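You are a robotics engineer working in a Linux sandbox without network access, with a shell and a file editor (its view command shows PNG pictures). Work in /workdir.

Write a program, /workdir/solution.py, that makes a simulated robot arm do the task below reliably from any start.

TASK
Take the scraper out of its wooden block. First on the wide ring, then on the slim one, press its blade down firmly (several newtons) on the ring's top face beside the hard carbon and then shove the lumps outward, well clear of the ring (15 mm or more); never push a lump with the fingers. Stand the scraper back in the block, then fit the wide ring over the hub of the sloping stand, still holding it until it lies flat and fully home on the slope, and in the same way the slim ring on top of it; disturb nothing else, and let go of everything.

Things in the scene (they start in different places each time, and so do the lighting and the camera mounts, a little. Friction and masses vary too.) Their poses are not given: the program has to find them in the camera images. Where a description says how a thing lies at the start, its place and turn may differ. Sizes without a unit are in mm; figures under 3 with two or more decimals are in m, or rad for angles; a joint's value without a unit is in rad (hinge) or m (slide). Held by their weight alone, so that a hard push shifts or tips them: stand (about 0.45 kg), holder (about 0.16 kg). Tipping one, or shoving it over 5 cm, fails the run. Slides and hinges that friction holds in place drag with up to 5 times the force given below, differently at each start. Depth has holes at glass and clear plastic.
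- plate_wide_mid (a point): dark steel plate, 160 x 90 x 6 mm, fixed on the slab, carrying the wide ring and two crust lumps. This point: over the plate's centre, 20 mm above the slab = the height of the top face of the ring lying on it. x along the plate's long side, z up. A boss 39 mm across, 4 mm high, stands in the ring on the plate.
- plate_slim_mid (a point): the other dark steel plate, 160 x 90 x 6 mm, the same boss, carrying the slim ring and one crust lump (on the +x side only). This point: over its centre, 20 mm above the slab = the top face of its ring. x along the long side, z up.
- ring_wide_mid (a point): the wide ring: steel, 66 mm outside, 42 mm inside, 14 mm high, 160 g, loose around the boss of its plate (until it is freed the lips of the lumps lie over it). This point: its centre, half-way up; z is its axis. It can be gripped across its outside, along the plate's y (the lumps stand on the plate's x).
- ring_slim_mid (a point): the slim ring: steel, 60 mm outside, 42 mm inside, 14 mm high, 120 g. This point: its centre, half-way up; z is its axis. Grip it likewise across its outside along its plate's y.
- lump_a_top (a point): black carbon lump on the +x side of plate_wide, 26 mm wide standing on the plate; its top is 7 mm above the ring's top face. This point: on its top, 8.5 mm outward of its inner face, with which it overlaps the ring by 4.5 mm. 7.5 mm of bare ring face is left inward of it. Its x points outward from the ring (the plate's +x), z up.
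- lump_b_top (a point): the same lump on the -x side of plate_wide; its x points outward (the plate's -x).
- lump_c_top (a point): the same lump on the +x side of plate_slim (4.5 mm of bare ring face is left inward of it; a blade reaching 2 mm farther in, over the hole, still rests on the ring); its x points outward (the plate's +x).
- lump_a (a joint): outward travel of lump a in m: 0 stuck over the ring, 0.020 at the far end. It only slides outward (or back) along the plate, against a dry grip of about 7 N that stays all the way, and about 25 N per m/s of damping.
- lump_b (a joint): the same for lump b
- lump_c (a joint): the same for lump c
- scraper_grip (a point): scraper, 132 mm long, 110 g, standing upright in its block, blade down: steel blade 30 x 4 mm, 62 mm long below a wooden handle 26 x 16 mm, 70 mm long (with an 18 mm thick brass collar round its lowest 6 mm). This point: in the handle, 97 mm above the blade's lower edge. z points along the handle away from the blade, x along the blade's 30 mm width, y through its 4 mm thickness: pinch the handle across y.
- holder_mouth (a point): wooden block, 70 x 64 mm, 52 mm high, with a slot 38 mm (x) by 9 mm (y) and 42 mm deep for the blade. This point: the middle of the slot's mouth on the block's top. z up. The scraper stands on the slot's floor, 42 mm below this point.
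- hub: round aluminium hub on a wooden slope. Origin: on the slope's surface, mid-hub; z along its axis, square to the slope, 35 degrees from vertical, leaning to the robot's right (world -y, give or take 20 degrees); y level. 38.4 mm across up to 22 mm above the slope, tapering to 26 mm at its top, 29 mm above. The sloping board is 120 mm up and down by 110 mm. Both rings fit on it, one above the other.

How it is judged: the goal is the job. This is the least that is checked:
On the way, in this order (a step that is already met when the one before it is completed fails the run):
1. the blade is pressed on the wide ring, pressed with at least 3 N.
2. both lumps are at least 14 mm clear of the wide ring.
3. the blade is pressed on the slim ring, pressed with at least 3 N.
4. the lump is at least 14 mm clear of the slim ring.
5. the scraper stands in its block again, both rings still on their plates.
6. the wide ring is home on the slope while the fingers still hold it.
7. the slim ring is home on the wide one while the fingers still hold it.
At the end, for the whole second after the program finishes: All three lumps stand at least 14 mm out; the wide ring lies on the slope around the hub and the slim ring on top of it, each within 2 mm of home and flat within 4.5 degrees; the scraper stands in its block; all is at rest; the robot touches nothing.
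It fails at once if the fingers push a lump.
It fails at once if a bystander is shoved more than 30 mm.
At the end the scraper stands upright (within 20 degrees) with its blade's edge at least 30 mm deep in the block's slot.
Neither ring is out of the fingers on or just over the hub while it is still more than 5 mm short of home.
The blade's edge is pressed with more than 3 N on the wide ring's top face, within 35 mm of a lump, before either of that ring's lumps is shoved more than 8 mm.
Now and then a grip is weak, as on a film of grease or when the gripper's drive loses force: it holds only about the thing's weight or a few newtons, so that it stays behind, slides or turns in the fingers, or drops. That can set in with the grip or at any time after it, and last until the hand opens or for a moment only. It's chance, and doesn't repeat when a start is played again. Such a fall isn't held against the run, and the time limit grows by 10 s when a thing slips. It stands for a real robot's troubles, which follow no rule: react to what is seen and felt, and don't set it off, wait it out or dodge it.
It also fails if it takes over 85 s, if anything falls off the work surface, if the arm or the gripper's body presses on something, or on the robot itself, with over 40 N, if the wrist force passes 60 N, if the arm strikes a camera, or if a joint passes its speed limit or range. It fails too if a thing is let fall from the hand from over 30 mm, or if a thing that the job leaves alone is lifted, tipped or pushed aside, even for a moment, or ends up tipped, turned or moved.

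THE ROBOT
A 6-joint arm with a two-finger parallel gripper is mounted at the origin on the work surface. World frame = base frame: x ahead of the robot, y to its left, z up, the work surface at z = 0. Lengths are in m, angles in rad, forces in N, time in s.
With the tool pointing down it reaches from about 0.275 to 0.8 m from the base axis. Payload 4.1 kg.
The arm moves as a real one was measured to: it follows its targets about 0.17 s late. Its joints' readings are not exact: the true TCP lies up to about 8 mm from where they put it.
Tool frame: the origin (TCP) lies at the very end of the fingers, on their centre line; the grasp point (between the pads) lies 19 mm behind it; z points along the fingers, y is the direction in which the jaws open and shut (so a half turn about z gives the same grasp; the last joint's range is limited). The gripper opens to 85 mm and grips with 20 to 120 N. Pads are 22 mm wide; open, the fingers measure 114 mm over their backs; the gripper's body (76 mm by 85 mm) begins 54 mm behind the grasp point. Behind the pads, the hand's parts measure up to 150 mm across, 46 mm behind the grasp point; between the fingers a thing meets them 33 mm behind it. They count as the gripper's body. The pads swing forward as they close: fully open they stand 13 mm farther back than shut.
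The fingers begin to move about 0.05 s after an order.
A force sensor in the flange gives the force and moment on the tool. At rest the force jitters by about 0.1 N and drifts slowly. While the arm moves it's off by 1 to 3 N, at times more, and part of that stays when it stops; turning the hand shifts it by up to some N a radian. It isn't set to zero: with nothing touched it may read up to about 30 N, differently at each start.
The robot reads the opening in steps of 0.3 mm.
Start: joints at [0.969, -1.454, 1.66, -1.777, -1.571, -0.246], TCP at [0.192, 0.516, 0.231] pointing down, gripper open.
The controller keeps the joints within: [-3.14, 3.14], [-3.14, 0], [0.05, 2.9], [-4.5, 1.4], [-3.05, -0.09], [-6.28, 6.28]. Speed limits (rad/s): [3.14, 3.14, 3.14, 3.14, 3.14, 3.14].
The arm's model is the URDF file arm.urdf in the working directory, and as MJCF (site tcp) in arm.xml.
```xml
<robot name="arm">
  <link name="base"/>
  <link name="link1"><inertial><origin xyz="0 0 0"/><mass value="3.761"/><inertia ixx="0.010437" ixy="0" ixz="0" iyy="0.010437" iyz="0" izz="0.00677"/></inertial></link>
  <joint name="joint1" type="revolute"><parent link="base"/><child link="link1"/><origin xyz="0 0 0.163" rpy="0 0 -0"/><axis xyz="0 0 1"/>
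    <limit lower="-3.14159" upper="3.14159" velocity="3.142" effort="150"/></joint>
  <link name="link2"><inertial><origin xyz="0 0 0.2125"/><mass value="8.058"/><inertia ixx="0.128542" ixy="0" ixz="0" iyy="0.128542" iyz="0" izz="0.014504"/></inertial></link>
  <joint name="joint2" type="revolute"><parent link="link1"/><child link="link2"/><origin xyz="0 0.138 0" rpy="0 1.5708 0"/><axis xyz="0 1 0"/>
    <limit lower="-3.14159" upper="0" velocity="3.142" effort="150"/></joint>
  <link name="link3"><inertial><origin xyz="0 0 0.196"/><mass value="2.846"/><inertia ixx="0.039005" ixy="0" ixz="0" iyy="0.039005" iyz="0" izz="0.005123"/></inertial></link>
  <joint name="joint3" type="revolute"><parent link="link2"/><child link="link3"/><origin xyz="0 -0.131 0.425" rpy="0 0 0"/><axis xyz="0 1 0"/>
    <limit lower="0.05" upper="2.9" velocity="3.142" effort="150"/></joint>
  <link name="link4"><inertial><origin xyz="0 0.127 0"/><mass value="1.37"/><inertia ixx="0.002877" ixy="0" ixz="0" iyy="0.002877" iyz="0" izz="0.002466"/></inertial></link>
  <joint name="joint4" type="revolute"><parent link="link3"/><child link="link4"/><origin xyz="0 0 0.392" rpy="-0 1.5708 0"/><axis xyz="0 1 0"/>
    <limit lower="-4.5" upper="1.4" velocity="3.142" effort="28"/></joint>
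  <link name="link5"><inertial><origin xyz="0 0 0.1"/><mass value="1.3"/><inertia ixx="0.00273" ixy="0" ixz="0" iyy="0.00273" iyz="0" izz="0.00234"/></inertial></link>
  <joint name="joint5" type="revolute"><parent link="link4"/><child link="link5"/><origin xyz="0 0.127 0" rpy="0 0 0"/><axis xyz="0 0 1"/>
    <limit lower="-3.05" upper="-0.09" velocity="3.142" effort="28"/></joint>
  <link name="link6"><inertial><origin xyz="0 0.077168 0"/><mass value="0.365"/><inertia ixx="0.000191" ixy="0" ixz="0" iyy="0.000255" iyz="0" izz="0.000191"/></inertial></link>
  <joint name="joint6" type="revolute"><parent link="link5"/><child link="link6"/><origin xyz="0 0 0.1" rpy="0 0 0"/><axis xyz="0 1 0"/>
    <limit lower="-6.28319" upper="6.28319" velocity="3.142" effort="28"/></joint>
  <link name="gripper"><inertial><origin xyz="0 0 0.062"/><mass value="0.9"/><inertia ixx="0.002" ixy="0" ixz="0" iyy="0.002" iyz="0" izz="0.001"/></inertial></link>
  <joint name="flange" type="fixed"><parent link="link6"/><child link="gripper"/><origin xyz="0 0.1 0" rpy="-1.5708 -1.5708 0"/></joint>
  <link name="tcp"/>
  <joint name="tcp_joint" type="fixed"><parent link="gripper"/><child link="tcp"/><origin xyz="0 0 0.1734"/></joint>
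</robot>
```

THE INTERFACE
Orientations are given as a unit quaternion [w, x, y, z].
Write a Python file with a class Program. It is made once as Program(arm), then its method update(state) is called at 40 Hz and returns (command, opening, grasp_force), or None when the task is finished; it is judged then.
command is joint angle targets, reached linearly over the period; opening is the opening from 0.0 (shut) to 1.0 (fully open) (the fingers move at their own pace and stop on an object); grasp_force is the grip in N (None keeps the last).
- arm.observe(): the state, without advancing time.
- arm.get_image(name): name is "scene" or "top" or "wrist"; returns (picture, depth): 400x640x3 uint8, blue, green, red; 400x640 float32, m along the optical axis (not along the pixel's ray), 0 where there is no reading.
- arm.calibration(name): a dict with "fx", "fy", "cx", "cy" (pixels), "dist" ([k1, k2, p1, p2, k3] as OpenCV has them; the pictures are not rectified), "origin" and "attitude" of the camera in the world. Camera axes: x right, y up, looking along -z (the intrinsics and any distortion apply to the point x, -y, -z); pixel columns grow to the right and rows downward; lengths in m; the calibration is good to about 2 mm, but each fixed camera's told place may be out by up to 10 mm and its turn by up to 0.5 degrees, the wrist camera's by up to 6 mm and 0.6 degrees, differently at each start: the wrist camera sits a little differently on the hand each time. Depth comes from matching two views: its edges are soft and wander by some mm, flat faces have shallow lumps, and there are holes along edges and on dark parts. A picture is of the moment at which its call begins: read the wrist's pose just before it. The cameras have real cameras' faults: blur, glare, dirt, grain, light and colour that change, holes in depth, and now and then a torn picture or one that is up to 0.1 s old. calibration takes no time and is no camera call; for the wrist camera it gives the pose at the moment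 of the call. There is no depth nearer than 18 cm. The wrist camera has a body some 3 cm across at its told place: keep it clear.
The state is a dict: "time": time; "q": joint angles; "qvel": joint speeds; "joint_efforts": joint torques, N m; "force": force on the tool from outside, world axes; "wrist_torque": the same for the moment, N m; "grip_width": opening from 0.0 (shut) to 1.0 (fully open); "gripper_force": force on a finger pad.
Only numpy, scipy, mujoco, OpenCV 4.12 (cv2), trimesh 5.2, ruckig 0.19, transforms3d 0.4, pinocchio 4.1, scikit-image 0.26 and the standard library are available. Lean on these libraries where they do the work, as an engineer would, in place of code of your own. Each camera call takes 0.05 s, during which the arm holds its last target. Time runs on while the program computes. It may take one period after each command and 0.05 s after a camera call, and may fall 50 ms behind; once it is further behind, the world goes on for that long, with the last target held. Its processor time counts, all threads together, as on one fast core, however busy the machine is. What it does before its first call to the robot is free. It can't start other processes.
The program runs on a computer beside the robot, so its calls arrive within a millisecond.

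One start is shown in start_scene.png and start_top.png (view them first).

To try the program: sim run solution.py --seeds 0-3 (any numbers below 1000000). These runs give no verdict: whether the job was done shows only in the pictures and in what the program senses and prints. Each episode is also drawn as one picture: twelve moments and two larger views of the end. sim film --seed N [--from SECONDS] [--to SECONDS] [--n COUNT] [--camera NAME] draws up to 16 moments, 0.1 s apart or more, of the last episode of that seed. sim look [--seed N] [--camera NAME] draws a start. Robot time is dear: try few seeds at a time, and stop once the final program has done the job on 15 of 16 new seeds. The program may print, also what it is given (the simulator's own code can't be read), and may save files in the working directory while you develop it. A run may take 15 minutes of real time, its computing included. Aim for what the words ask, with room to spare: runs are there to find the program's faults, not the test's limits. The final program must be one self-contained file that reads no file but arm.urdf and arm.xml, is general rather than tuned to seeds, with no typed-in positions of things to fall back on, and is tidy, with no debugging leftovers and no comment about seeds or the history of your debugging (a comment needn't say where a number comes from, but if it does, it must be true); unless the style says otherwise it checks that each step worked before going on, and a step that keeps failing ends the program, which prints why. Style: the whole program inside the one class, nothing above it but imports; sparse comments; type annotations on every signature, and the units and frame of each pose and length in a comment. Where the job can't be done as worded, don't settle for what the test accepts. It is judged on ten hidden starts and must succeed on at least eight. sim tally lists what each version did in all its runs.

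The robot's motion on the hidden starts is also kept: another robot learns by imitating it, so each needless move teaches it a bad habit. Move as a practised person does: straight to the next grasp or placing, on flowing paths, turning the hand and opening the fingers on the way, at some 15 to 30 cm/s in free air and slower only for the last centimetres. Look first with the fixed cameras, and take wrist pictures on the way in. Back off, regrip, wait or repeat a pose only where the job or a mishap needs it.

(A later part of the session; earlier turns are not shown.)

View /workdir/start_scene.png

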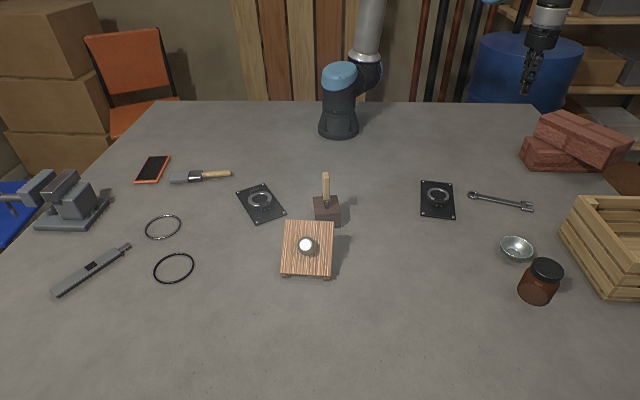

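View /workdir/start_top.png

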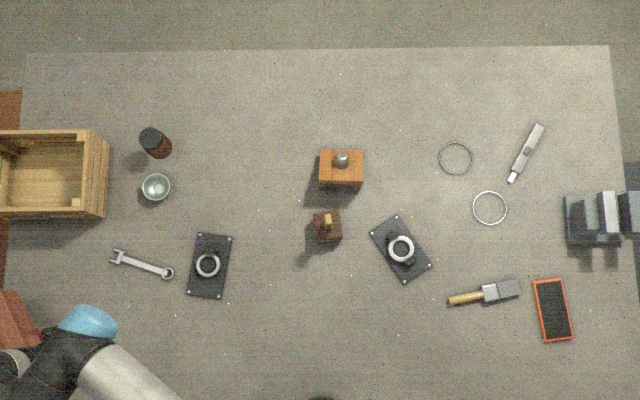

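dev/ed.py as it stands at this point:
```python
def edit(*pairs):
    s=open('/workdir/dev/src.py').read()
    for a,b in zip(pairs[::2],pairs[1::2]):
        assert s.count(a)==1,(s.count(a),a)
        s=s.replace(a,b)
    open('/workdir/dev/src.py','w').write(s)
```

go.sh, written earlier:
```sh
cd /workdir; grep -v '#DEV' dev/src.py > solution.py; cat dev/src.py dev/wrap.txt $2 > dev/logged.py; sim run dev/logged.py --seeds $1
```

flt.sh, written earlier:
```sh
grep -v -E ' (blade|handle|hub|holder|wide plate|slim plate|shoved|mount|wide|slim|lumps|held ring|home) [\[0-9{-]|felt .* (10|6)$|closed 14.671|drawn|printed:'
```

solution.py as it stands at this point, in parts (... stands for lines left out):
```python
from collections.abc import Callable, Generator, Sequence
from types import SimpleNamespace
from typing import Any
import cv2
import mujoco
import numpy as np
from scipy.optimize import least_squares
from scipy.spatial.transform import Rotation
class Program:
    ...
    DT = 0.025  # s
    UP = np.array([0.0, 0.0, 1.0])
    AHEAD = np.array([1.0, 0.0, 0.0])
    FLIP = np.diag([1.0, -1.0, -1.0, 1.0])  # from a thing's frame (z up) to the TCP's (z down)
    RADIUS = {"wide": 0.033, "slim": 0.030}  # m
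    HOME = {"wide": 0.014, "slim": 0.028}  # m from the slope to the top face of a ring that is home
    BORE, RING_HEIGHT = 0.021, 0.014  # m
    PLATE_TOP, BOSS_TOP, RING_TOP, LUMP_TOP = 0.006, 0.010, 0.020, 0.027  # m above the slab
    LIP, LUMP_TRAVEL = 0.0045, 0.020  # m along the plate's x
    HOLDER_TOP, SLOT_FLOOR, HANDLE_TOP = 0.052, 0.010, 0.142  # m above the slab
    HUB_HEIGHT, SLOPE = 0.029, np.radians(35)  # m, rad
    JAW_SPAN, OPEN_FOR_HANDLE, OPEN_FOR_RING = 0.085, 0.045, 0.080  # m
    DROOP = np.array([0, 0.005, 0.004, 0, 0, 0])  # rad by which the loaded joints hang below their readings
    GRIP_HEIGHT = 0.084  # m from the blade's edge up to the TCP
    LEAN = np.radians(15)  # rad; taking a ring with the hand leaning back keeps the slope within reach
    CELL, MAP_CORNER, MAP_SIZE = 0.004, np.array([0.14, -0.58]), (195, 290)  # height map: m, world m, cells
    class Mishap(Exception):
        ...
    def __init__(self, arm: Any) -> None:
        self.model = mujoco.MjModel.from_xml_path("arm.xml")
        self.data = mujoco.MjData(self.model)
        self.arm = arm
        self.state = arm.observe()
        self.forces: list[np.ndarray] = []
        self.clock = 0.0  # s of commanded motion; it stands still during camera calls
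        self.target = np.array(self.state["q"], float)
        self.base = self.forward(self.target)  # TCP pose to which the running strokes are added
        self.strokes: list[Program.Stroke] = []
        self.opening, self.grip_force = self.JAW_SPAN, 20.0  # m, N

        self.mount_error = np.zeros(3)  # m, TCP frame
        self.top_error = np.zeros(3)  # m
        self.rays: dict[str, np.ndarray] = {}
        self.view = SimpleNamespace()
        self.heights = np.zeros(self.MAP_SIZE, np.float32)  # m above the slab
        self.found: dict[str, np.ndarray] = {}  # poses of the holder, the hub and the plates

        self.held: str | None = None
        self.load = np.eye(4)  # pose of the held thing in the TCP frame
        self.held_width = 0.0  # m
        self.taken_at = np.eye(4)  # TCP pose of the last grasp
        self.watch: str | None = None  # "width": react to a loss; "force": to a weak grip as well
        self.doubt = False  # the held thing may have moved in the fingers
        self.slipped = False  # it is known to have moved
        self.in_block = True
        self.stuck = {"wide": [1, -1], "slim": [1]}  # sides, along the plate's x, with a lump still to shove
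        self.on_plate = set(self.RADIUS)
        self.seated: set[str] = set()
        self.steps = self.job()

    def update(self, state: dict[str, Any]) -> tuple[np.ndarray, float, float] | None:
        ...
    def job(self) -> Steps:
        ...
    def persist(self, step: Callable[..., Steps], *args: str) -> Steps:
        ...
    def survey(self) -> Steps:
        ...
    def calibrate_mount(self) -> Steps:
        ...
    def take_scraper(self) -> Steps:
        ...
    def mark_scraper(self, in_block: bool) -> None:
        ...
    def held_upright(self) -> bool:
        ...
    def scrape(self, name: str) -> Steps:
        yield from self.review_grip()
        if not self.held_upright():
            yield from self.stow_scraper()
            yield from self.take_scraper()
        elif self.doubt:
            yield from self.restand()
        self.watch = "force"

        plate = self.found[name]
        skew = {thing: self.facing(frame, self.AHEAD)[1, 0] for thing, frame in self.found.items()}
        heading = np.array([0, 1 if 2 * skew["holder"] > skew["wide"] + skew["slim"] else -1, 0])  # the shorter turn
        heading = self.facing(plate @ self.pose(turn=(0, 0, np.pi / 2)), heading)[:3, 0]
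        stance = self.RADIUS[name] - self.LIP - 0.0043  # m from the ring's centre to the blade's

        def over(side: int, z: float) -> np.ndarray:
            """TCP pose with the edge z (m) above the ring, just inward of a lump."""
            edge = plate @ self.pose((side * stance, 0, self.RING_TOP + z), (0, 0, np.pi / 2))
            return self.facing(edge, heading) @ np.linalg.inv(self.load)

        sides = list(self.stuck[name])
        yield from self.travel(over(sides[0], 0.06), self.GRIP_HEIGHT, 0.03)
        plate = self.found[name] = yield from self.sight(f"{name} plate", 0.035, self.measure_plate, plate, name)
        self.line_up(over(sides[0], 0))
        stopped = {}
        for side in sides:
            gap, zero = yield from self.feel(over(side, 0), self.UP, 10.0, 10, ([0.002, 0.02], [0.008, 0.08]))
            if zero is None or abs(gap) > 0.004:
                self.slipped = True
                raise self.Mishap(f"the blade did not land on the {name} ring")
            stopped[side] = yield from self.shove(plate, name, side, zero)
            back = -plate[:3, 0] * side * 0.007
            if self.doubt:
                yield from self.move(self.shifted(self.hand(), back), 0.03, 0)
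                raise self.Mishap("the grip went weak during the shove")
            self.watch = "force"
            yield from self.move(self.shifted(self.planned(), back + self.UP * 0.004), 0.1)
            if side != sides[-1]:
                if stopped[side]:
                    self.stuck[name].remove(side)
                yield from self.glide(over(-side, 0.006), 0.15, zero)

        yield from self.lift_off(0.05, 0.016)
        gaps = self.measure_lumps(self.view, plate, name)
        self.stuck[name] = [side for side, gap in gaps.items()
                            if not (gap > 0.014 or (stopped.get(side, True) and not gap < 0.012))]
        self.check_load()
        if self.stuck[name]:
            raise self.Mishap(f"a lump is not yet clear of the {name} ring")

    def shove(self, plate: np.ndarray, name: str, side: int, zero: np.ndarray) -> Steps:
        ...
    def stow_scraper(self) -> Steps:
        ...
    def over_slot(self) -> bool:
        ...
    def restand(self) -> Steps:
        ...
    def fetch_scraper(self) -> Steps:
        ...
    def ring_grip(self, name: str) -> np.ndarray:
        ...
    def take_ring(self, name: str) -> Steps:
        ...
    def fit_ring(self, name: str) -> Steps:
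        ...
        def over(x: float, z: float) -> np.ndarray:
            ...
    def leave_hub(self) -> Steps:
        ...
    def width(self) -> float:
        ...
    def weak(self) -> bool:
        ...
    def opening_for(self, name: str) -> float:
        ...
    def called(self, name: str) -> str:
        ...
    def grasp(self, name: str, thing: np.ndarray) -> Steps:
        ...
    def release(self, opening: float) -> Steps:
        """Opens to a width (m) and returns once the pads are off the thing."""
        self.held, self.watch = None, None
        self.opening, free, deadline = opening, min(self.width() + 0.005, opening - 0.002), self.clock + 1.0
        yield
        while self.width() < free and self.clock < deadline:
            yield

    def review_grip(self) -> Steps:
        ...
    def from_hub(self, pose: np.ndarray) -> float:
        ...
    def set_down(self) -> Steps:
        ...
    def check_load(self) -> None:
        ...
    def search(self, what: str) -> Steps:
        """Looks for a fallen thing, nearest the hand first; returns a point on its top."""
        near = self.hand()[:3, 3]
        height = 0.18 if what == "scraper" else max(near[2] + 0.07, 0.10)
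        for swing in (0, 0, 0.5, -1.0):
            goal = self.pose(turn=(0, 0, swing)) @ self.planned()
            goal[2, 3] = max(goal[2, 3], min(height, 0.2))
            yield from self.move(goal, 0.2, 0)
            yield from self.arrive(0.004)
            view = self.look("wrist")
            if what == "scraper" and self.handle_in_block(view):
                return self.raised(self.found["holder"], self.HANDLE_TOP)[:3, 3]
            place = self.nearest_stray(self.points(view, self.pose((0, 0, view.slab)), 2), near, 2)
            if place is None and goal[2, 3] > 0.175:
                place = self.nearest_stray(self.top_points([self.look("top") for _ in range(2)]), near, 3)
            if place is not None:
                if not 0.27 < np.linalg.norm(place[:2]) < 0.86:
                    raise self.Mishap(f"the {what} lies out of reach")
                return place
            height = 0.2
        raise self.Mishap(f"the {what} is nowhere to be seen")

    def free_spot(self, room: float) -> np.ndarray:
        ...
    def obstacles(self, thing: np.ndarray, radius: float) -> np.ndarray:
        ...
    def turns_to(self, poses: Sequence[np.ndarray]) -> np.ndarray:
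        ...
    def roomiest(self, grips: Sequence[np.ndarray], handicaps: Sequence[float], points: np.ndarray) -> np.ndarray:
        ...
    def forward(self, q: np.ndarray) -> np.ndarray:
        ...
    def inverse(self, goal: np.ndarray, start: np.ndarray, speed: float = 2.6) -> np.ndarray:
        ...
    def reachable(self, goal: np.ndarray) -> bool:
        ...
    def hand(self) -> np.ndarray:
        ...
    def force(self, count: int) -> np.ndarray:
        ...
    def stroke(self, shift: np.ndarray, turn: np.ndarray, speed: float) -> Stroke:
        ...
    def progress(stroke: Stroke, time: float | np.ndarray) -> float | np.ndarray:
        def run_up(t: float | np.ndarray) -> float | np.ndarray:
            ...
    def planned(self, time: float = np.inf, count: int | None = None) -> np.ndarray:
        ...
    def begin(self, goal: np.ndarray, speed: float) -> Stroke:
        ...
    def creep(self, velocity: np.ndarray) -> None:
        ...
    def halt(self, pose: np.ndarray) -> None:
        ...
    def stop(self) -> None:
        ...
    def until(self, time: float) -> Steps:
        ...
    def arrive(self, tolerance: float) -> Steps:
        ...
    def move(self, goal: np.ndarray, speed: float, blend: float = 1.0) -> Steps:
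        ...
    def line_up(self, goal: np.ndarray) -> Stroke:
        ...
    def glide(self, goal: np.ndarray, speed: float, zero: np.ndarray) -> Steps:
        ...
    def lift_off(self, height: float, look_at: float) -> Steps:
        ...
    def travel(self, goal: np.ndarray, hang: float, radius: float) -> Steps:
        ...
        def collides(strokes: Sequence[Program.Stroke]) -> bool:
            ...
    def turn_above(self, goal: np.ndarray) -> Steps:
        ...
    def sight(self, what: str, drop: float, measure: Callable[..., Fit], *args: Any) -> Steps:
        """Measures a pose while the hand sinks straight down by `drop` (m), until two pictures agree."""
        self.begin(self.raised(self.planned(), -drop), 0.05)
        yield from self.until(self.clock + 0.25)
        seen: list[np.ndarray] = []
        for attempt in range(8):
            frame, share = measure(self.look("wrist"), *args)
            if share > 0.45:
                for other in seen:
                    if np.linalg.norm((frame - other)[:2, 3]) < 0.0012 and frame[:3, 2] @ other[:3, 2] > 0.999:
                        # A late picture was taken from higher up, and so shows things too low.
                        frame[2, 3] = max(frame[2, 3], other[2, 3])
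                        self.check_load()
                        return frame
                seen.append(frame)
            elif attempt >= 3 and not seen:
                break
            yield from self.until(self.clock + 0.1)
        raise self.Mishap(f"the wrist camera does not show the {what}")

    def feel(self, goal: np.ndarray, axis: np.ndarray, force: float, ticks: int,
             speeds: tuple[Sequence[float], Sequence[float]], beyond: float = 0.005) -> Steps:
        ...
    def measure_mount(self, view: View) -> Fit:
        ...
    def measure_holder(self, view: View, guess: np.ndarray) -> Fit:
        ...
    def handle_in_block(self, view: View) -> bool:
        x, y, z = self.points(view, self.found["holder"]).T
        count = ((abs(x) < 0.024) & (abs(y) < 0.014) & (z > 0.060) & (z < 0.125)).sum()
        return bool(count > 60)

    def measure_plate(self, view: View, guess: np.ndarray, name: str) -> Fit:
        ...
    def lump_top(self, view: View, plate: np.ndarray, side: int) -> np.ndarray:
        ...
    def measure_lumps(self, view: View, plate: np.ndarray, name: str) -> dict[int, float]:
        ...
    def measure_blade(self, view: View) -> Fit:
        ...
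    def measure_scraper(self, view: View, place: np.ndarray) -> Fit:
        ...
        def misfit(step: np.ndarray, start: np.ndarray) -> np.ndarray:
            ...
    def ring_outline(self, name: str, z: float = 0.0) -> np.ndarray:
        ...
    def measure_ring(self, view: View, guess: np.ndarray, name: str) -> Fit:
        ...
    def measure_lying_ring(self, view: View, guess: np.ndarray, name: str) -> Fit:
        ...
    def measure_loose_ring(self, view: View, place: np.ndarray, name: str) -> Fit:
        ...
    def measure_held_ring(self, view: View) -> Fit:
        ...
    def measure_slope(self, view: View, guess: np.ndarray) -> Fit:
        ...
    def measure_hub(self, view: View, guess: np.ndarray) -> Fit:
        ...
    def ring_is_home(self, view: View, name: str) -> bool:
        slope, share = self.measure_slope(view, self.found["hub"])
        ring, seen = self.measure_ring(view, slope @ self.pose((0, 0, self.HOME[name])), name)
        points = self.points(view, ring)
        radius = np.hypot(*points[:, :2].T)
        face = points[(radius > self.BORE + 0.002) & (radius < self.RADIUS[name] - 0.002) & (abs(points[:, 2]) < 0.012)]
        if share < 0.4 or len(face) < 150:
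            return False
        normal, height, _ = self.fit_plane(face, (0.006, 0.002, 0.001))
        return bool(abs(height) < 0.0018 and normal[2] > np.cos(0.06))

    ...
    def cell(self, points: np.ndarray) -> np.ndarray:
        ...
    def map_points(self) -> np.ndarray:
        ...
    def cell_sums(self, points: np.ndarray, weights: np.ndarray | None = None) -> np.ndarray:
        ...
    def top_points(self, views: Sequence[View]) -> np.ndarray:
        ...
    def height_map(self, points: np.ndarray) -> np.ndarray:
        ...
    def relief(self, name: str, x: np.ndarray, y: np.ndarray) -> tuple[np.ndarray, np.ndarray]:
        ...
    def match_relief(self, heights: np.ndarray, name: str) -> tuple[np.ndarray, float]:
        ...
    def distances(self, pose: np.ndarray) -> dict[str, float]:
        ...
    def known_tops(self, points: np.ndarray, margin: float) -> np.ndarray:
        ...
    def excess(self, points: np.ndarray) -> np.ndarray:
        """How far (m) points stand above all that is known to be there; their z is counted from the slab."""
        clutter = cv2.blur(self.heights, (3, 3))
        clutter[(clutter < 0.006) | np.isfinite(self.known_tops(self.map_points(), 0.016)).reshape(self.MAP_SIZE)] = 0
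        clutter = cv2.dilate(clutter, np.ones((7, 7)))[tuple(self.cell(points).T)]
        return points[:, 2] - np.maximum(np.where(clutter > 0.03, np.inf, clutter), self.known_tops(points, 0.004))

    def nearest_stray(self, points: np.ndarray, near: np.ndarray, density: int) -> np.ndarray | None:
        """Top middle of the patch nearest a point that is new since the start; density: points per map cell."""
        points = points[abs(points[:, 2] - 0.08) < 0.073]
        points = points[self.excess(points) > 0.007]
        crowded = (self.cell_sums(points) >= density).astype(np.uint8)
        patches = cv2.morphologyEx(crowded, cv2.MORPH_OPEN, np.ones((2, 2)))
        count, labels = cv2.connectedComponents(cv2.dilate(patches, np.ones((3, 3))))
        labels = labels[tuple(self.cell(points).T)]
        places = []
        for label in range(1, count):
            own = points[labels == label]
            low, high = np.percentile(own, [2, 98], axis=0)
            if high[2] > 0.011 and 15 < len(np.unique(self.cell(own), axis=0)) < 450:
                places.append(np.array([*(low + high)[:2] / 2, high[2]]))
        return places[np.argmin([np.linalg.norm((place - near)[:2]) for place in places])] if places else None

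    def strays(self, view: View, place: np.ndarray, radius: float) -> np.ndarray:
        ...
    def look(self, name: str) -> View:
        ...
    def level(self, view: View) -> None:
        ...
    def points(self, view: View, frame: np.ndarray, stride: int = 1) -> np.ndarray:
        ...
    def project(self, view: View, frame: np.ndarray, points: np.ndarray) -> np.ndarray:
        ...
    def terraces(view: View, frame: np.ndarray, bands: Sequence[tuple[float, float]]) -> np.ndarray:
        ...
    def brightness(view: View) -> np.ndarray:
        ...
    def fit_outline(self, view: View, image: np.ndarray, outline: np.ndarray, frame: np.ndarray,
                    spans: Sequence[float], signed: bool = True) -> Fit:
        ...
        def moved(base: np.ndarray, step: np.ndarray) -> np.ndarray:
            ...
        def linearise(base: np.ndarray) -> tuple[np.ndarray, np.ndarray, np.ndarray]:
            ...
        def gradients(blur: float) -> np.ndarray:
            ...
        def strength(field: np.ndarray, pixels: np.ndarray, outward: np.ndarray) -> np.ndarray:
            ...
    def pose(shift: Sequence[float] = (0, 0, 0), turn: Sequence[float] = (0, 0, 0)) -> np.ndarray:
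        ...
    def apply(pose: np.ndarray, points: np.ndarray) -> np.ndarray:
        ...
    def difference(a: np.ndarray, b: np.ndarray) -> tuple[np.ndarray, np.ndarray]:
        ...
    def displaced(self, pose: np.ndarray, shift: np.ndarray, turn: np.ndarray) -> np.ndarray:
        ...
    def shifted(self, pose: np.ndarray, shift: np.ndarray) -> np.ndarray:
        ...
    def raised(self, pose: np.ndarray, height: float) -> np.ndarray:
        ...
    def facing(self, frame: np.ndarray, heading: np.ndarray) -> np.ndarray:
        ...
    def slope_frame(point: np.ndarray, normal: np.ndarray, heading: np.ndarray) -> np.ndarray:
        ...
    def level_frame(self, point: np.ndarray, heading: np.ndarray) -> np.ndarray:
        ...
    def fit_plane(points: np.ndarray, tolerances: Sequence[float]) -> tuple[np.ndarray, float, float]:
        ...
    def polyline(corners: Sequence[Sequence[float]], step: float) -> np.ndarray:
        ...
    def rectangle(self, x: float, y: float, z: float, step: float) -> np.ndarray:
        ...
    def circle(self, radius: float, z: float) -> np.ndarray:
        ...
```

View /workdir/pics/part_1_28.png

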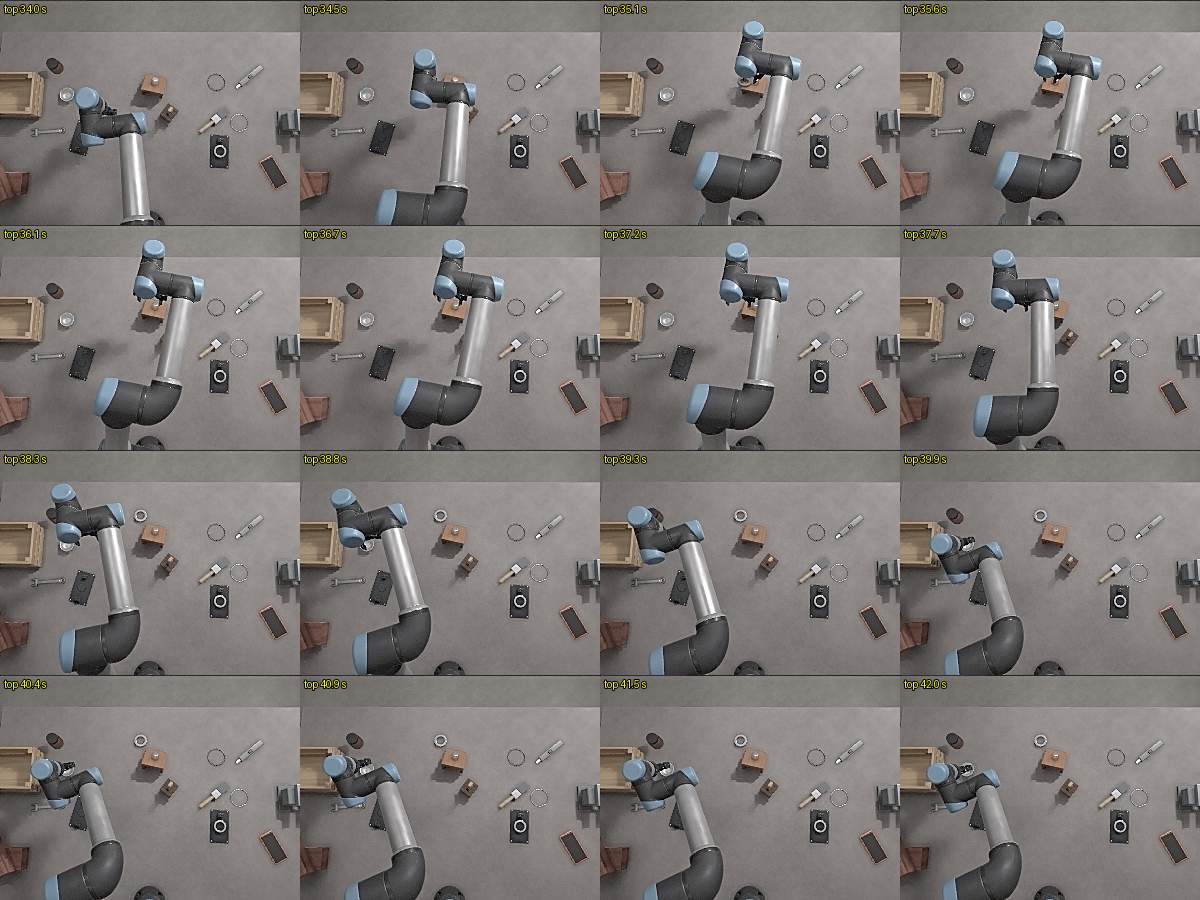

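```bash
cd /workdir/dev; cat off.py; cat > t7.py <<'E'
from off import *
from src import Program
p=make(Program); p.top_error=np.zeros(3); p.note=lambda *a:None
T=[]
for f in sorted(glob.glob('/workdir/data/cap_*')):
    d=pickle.load(open(f,'rb')); p.found={}; p.arm.set(*d['top'][0],d['state']); next(p.survey())
    v=p.look('top'); im=v.picture.copy(); im[~v.valid]=(0.4*im[~v.valid]+[0,0,150]).astype(np.uint8)
    P={n:p.project(v,np.eye(4),fr[:3,3][None])[0].astype(int) for n,fr in p.found.items()}
    for a,b in (('holder','wide'),('wide','slim'),('slim','holder'),('wide','hub'),('hub','slim')): cv2.line(im,P[a].tolist(),P[b].tolist(),(0,255,0),1)
    T.append(cv2.resize(im[40:360,60:580],None,fx=.9,fy=.9))
cv2.imwrite('/workdir/pics/v.png',np.vstack([np.hstack(T[i:i+4]) for i in range(0,20,4)]))
E
python3 t7.py
```

View /workdir/pics/v.png

```text
import numpy as np, cv2, pickle, glob, time, mujoco, sys
from v4 import load
np.set_printoptions(precision=2,suppress=True,linewidth=220)
class Fake:
    def set(s,c,im,d,st): s.c,s.im,s.d,s.st=c,im,d,st
    def observe(s): return s.st
    def calibration(s,n): return s.c
    def get_image(s,n): return s.im,s.d
def make(P):
    p=P.__new__(P); p.arm=Fake(); p.model=mujoco.MjModel.from_xml_path('/workdir/arm.xml'); p.data=mujoco.MjData(p.model); p.rays={}; p.mount_error=np.zeros(3); return p
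def view(p,n,c,im,d,st): p.arm.set(c,im,d,st); return p.look(n)
def yaw(T): return np.degrees(np.arctan2(T[1,0],T[0,0]))
```

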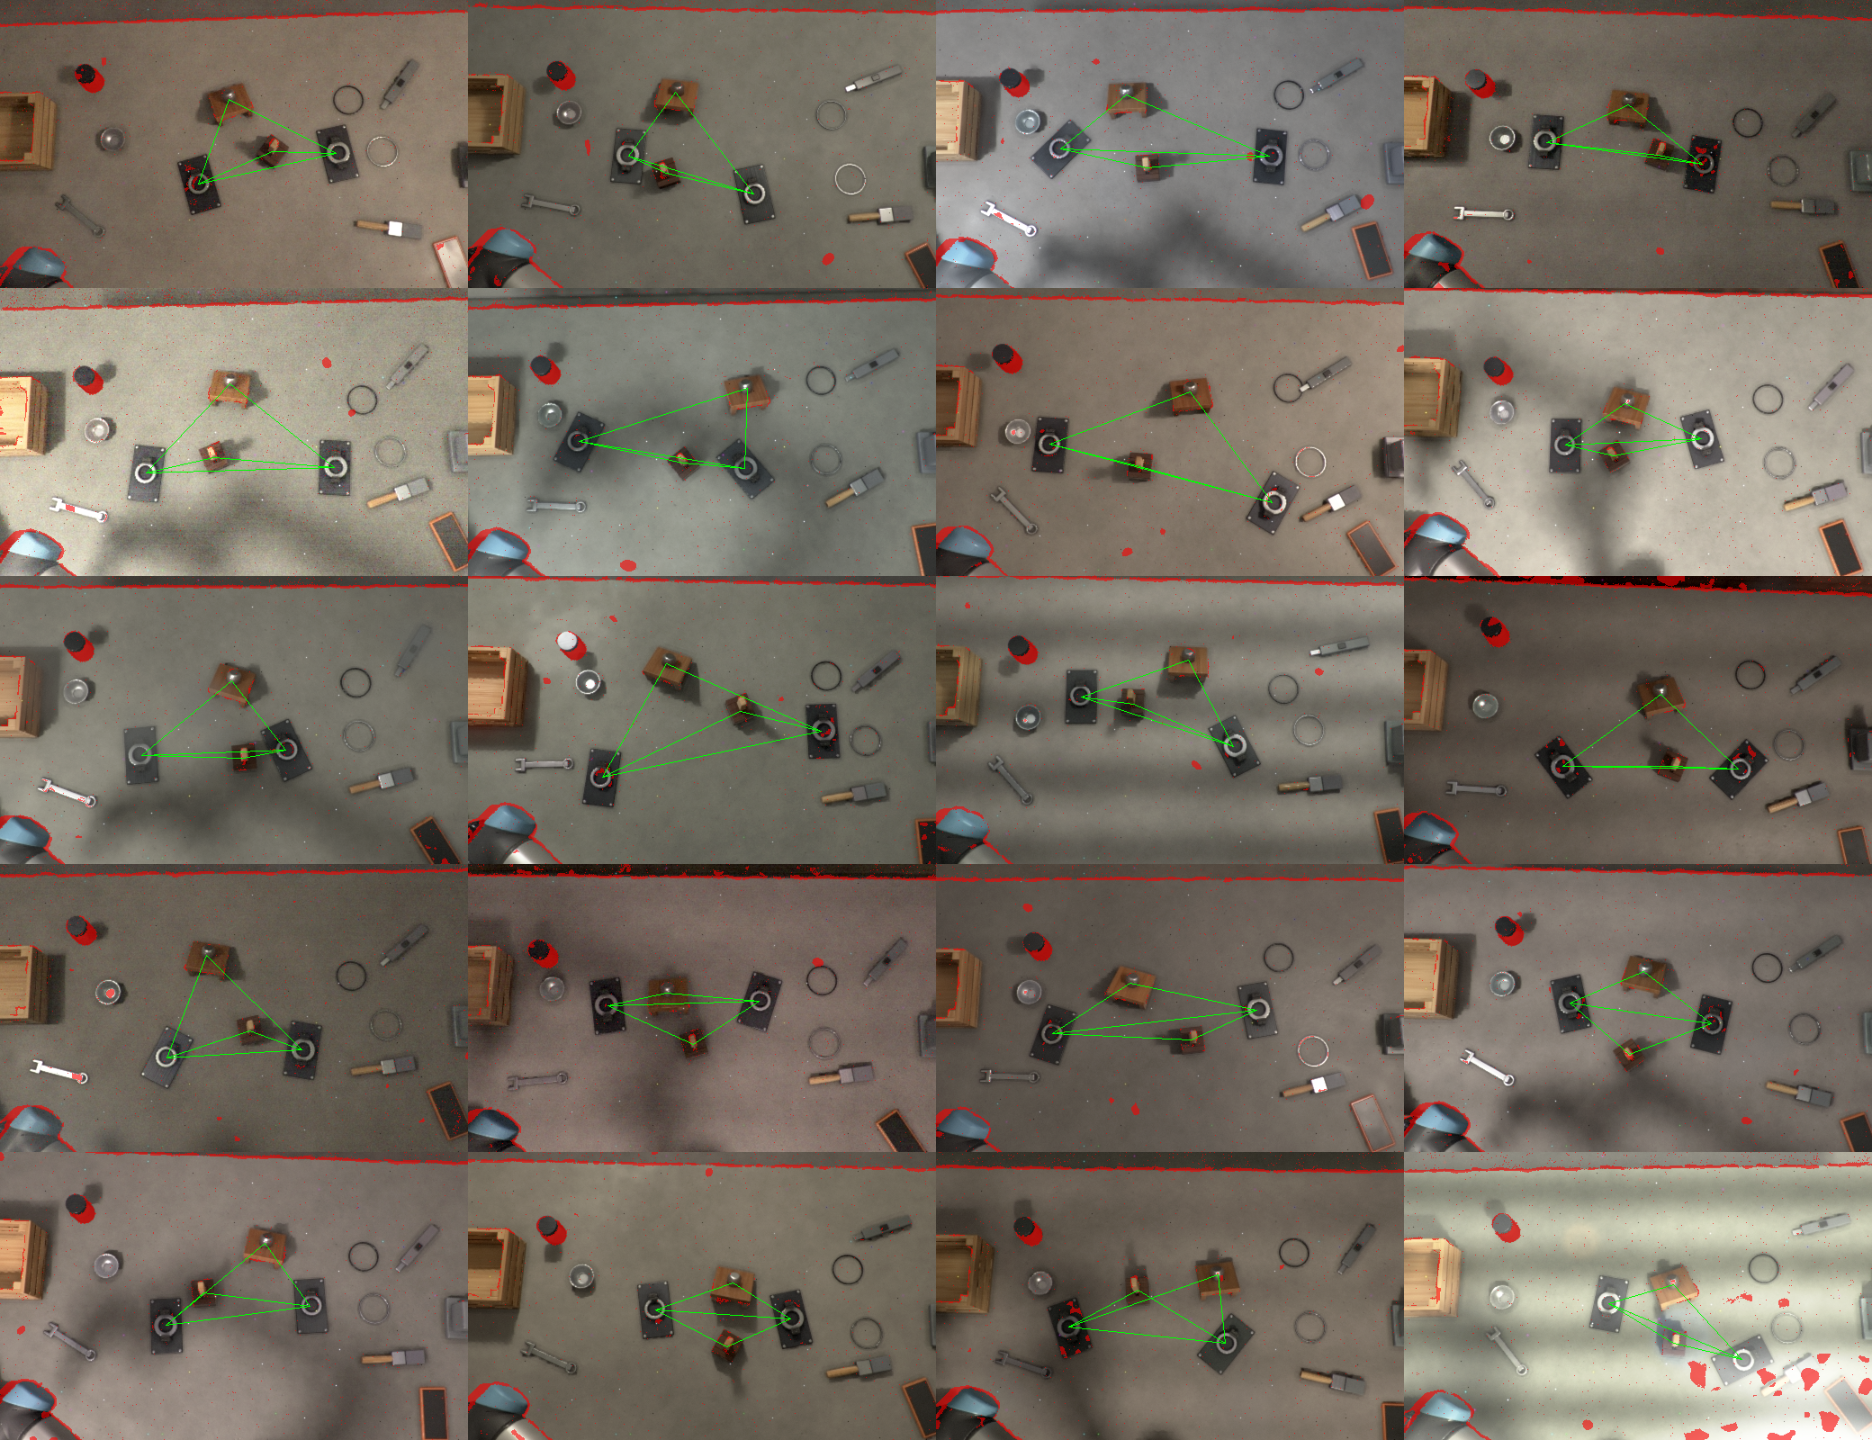

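```bash
cd /workdir/dev; cat > t8.py <<'E'
from off import *
from src import Program
p=make(Program); p.top_error=np.zeros(3); p.note=lambda *a:None
T=[]
for f in sorted(glob.glob('/workdir/data/cap_*')):
    d=pickle.load(open(f,'rb')); p.found={}; p.arm.set(*d['top'][0],d['state']); next(p.survey())
    v=p.look('top'); fr=p.raised(p.found['wide'],v.slab); fr=p.facing(fr,p.AHEAD)
    g=np.stack(np.meshgrid(np.linspace(.15,-.15,300),np.linspace(.12,-.12,240)),-1)[...,::-1]
    pts=np.dstack([g,np.full(g.shape[:2],.03)])
    px=p.project(v,fr,pts).astype(np.float32); im=cv2.remap(v.picture,px,None,cv2.INTER_LINEAR); im=cv2.convertScaleAbs(im,alpha=150/im.mean())
    cv2.rectangle(im,(150-55,120-12),(150+55,120+20),(0,255,0),1); cv2.putText(im,f[-9:-4],(2,12),0,.4,(0,0,255))
    T.append(im)
cv2.imwrite('/workdir/pics/v.png',np.vstack([np.hstack(T[i:i+5]) for i in range(0,20,5)]))
E
python3 t8.py
```

View /workdir/pics/v.png

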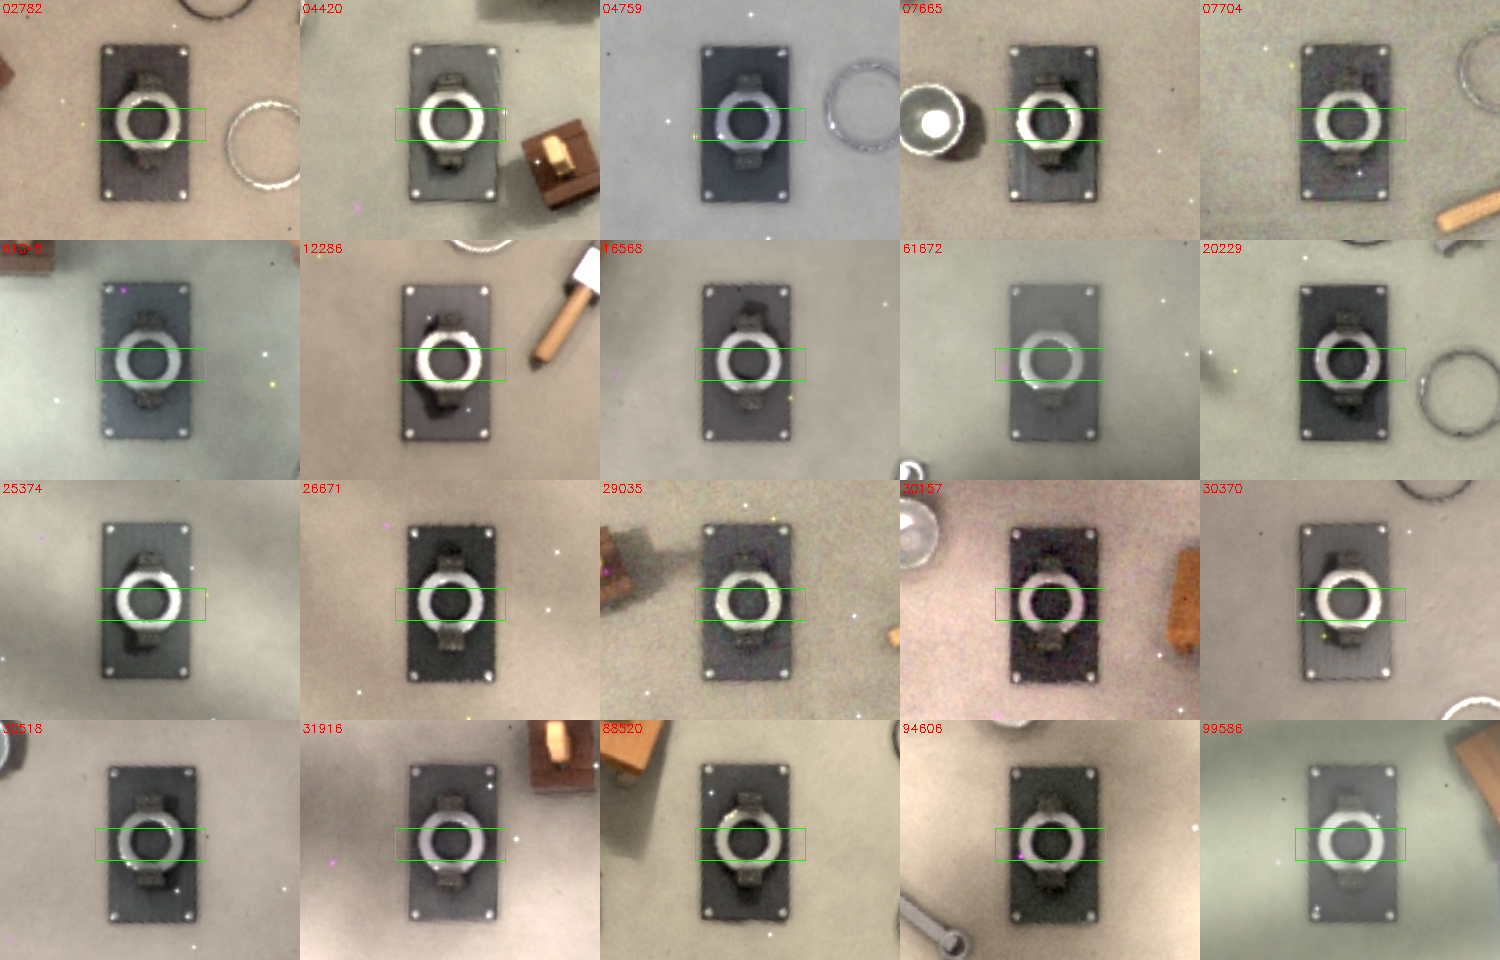

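```bash
cd /workdir/dev; cat > e2.py <<'E'
from ed import edit
edit('''        near = self.hand()[:3, 3]
        height = 0.18''','''        near = self.hand()[:3, 3]
        height = 0.18''',
'''            place = self.nearest_stray(self.points(view, self.pose((0, 0, view.slab)), 2), near, 2)
            if place is None and goal[2, 3] > 0.175:
                place = self.nearest_stray(self.top_points([self.look("top") for _ in range(2)]), near, 3)
            self.note("search", place)  #DEV
            if place is not None:
                if not 0.27 < np.linalg.norm(place[:2]) < 0.86:
                    raise self.Mishap(f"the {what} lies out of reach")
                return place
''','''            places = self.stray_places(self.points(view, self.pose((0, 0, view.slab)), 2), 2)
            if goal[2, 3] > 0.175:
                places += self.stray_places(self.top_points([self.look("top") for _ in range(2)]), 3)
            self.note("search", places)  #DEV
            places = [place for place in places
                      if sum(np.linalg.norm((place - lead)[:2]) < 0.03 for lead in self.leads) < 2]
            if places:
                place = min(places, key=lambda place: np.linalg.norm((place - near)[:2]))
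                if not 0.27 < np.linalg.norm(place[:2]) < 0.86:
                    raise self.Mishap(f"the {what} lies out of reach")
                self.leads.append(place)
                return place
''',
'''    def nearest_stray(self, points: np.ndarray, near: np.ndarray, density: int) -> np.ndarray | None:
        """Top middle of the patch nearest a point that is new since the start; density: points per map cell."""''',
'''    def stray_places(self, points: np.ndarray, density: int) -> list[np.ndarray]:
        """Top middle (m) of each patch that is new since the start; density: points per map cell."""''',
'''        return places[np.argmin([np.linalg.norm((place - near)[:2]) for place in places])] if places else None
''','''        return places
''',
'''        self.in_block = True
''','''        self.lost_at = np.zeros(3)  # m; where the TCP was at the last mishap with something in the fingers
        self.leads: list[np.ndarray] = []  # m; places where a fallen thing was looked for in vain
        self.in_block = True
''',
'''                        self.check_load()
                        return frame
''','''                        self.leads.clear()
                        self.check_load()
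                        return frame
''',
'''        """Looks for a fallen thing, nearest the hand first; returns a point on its top."""
        near = self.hand()[:3, 3]
        height = 0.18 if what == "scraper" else max(near[2] + 0.07, 0.10)''',
'''        """Looks for a fallen thing, nearest where it left the hand first; returns a point on its top, m."""
        height = 0.18 if what == "scraper" else max(self.hand()[2, 3] + 0.07, 0.10)''',
'''(place - near)[:2]))''','''(place - self.left_at)[:2]))''',
'''        self.lost_at = np.zeros(3)  # m; where the TCP was at the last mishap with something in the fingers
''','''        self.left_at = self.base[:3, 3].copy()  # m; where the TCP was when the fingers last opened
''',
'''        self.held, self.watch = None, None
        self.opening, free''','''        self.held, self.watch, self.left_at = None, None, self.hand()[:3, 3]
        self.opening, free''',
'''        ring, seen = self.measure_ring(view, slope @''','''        ring, _ = self.measure_ring(view, slope @''',
''' * 1000, seen, len(face))''',''' * 1000, len(face))''',
'''        count = ((abs(x) < 0.024) & (abs(y) < 0.014) & (z > 0.060) & (z < 0.125)).sum()
        self.note("handle", count)  #DEV
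        return bool(count > 60)''','''        return bool(((abs(x) < 0.024) & (abs(y) < 0.014) & (z > 0.060) & (z < 0.125)).sum() > 60)''')
E
python3 e2.py; cat inj.txt | head -60; cat mkinj.py | head -30
```

```text

_B2=Program
class Program(_B2):
    def __init__(self,arm):
        super().__init__(arm); tag='%05d'%int(abs(arm.calibration('top')['origin'][0])*1e6%1e5)
        self._plan=self._mk(int(tag)); self._since=None; self._until=-1
    def update(self,st):
        r=super().update(st); t=st['time']
        if r is None: return r
        if self._plan and self.held==self._plan[0][0]:
            if self._since is None: self._since=t
            if t>self._since+self._plan[0][1]:
                self._until=t+self._plan.pop(0)[2]; self._w=self.held_width+0.0035; self._since=None; print('%.2f INJECT'%t)
        if t<self._until and r[1]==0: return r[0],self._w/0.085,r[2]
        return r
    def _mk(self,tag):
        g=np.random.default_rng(tag); P=[]
        P.append(('scraper',g.uniform(0.3,17.5),g.choice([0.1,0.15,0.6,0.6])))
        P.append((str(g.choice(['wide','slim'])),g.uniform(0.3,3.6),g.choice([0.1,0.35,0.35,0.35])))
        print('plan',[(a,round(float(b),1),float(c)) for a,b,c in P]); return P
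import sys
# usage: mkinj.py "{tag:[(thing,delay after grasp,duration),...]}"
open('/workdir/dev/inj.txt','w').write('''
_B2=Program
class Program(_B2):
    def __init__(self,arm):
        super().__init__(arm); tag='%%05d'%%int(abs(arm.calibration('top')['origin'][0])*1e6%%1e5)
        self._plan=list((%s).get(tag,[])); self._since=None; self._until=-1
    def update(self,st):
        r=super().update(st); t=st['time']
        if r is None: return r
        if self._plan and self.held==self._plan[0][0]:
            if self._since is None: self._since=t
            if t>self._since+self._plan[0][1]:
                self._until=t+self._plan.pop(0)[2]; self._w=self.held_width+0.0035; self._since=None; print('%%.2f INJECT'%%t)
        if t<self._until and r[1]==0: return r[0],self._w/0.085,r[2]
        return r
'''%sys.argv[1])
```

```bash
cd /workdir/dev; cat > e3.py <<'E'
from ed import edit
edit('''            if goal[2, 3] > 0.175:
                places += self.stray_places(self.top_points([self.look("top") for _ in range(2)]), 3)
            self.note("search", places)  #DEV
            places = [place for place in places
                      if sum(np.linalg.norm((place - lead)[:2]) < 0.03 for lead in self.leads) < 2]
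            if places:
                place = min(places, key=lambda place: np.linalg.norm((place - self.left_at)[:2]))
''','''            if goal[2, 3] > 0.175 and all(away(place) > 0.15 for place in places):
                places += self.stray_places(self.top_points([self.look("top") for _ in range(2)]), 3)
            self.note("search", places)  #DEV
            if places:
                place = min(places, key=away)
''',
'''        height = 0.18 if what == "scraper"''','''
        def away(point: np.ndarray) -> float:
            return float(np.linalg.norm((point - self.left_at)[:2]))

        height = 0.18 if what == "scraper"''',
'''        return places
''','''        return [place for place in places if sum(np.linalg.norm((place - lead)[:2]) < 0.03 for lead in self.leads) < 2]
''','''is new since the start; density: points per map cell."""''','''is new since the start, but for false leads; density: points per cell."""''')
E
python3 e3.py; bash go.sh 28 dev/inj.txt > log.txt; bash flt.sh < log.txt
```

```text
seed 28: ran (55.28 s, 0.41 s of it while the program computed)
  peaks (forces smoothed over 0.04 s; joint_speed as a share of its limit): {'wrist_N': 24.01, 'joint_speed': 0.71}
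    tag 24417
    plan [('scraper', 3.9, 0.6), ('wide', 2.0, 0.1)]
    9.31 INJECT
    9.4 s: the grip went weak
    9.96 felt -0.157 [-0.17  0.4  -0.04] 0
    28.38 felt -0.005 [-1.65  0.91  7.86] 4
    34.83 INJECT
    34.9 s: the grip went weak
    36.16 search [[0.63 0.09 0.02]]
    37.36 roomiest 18 36 0.004
    Done after 54.0 s
1 run
```

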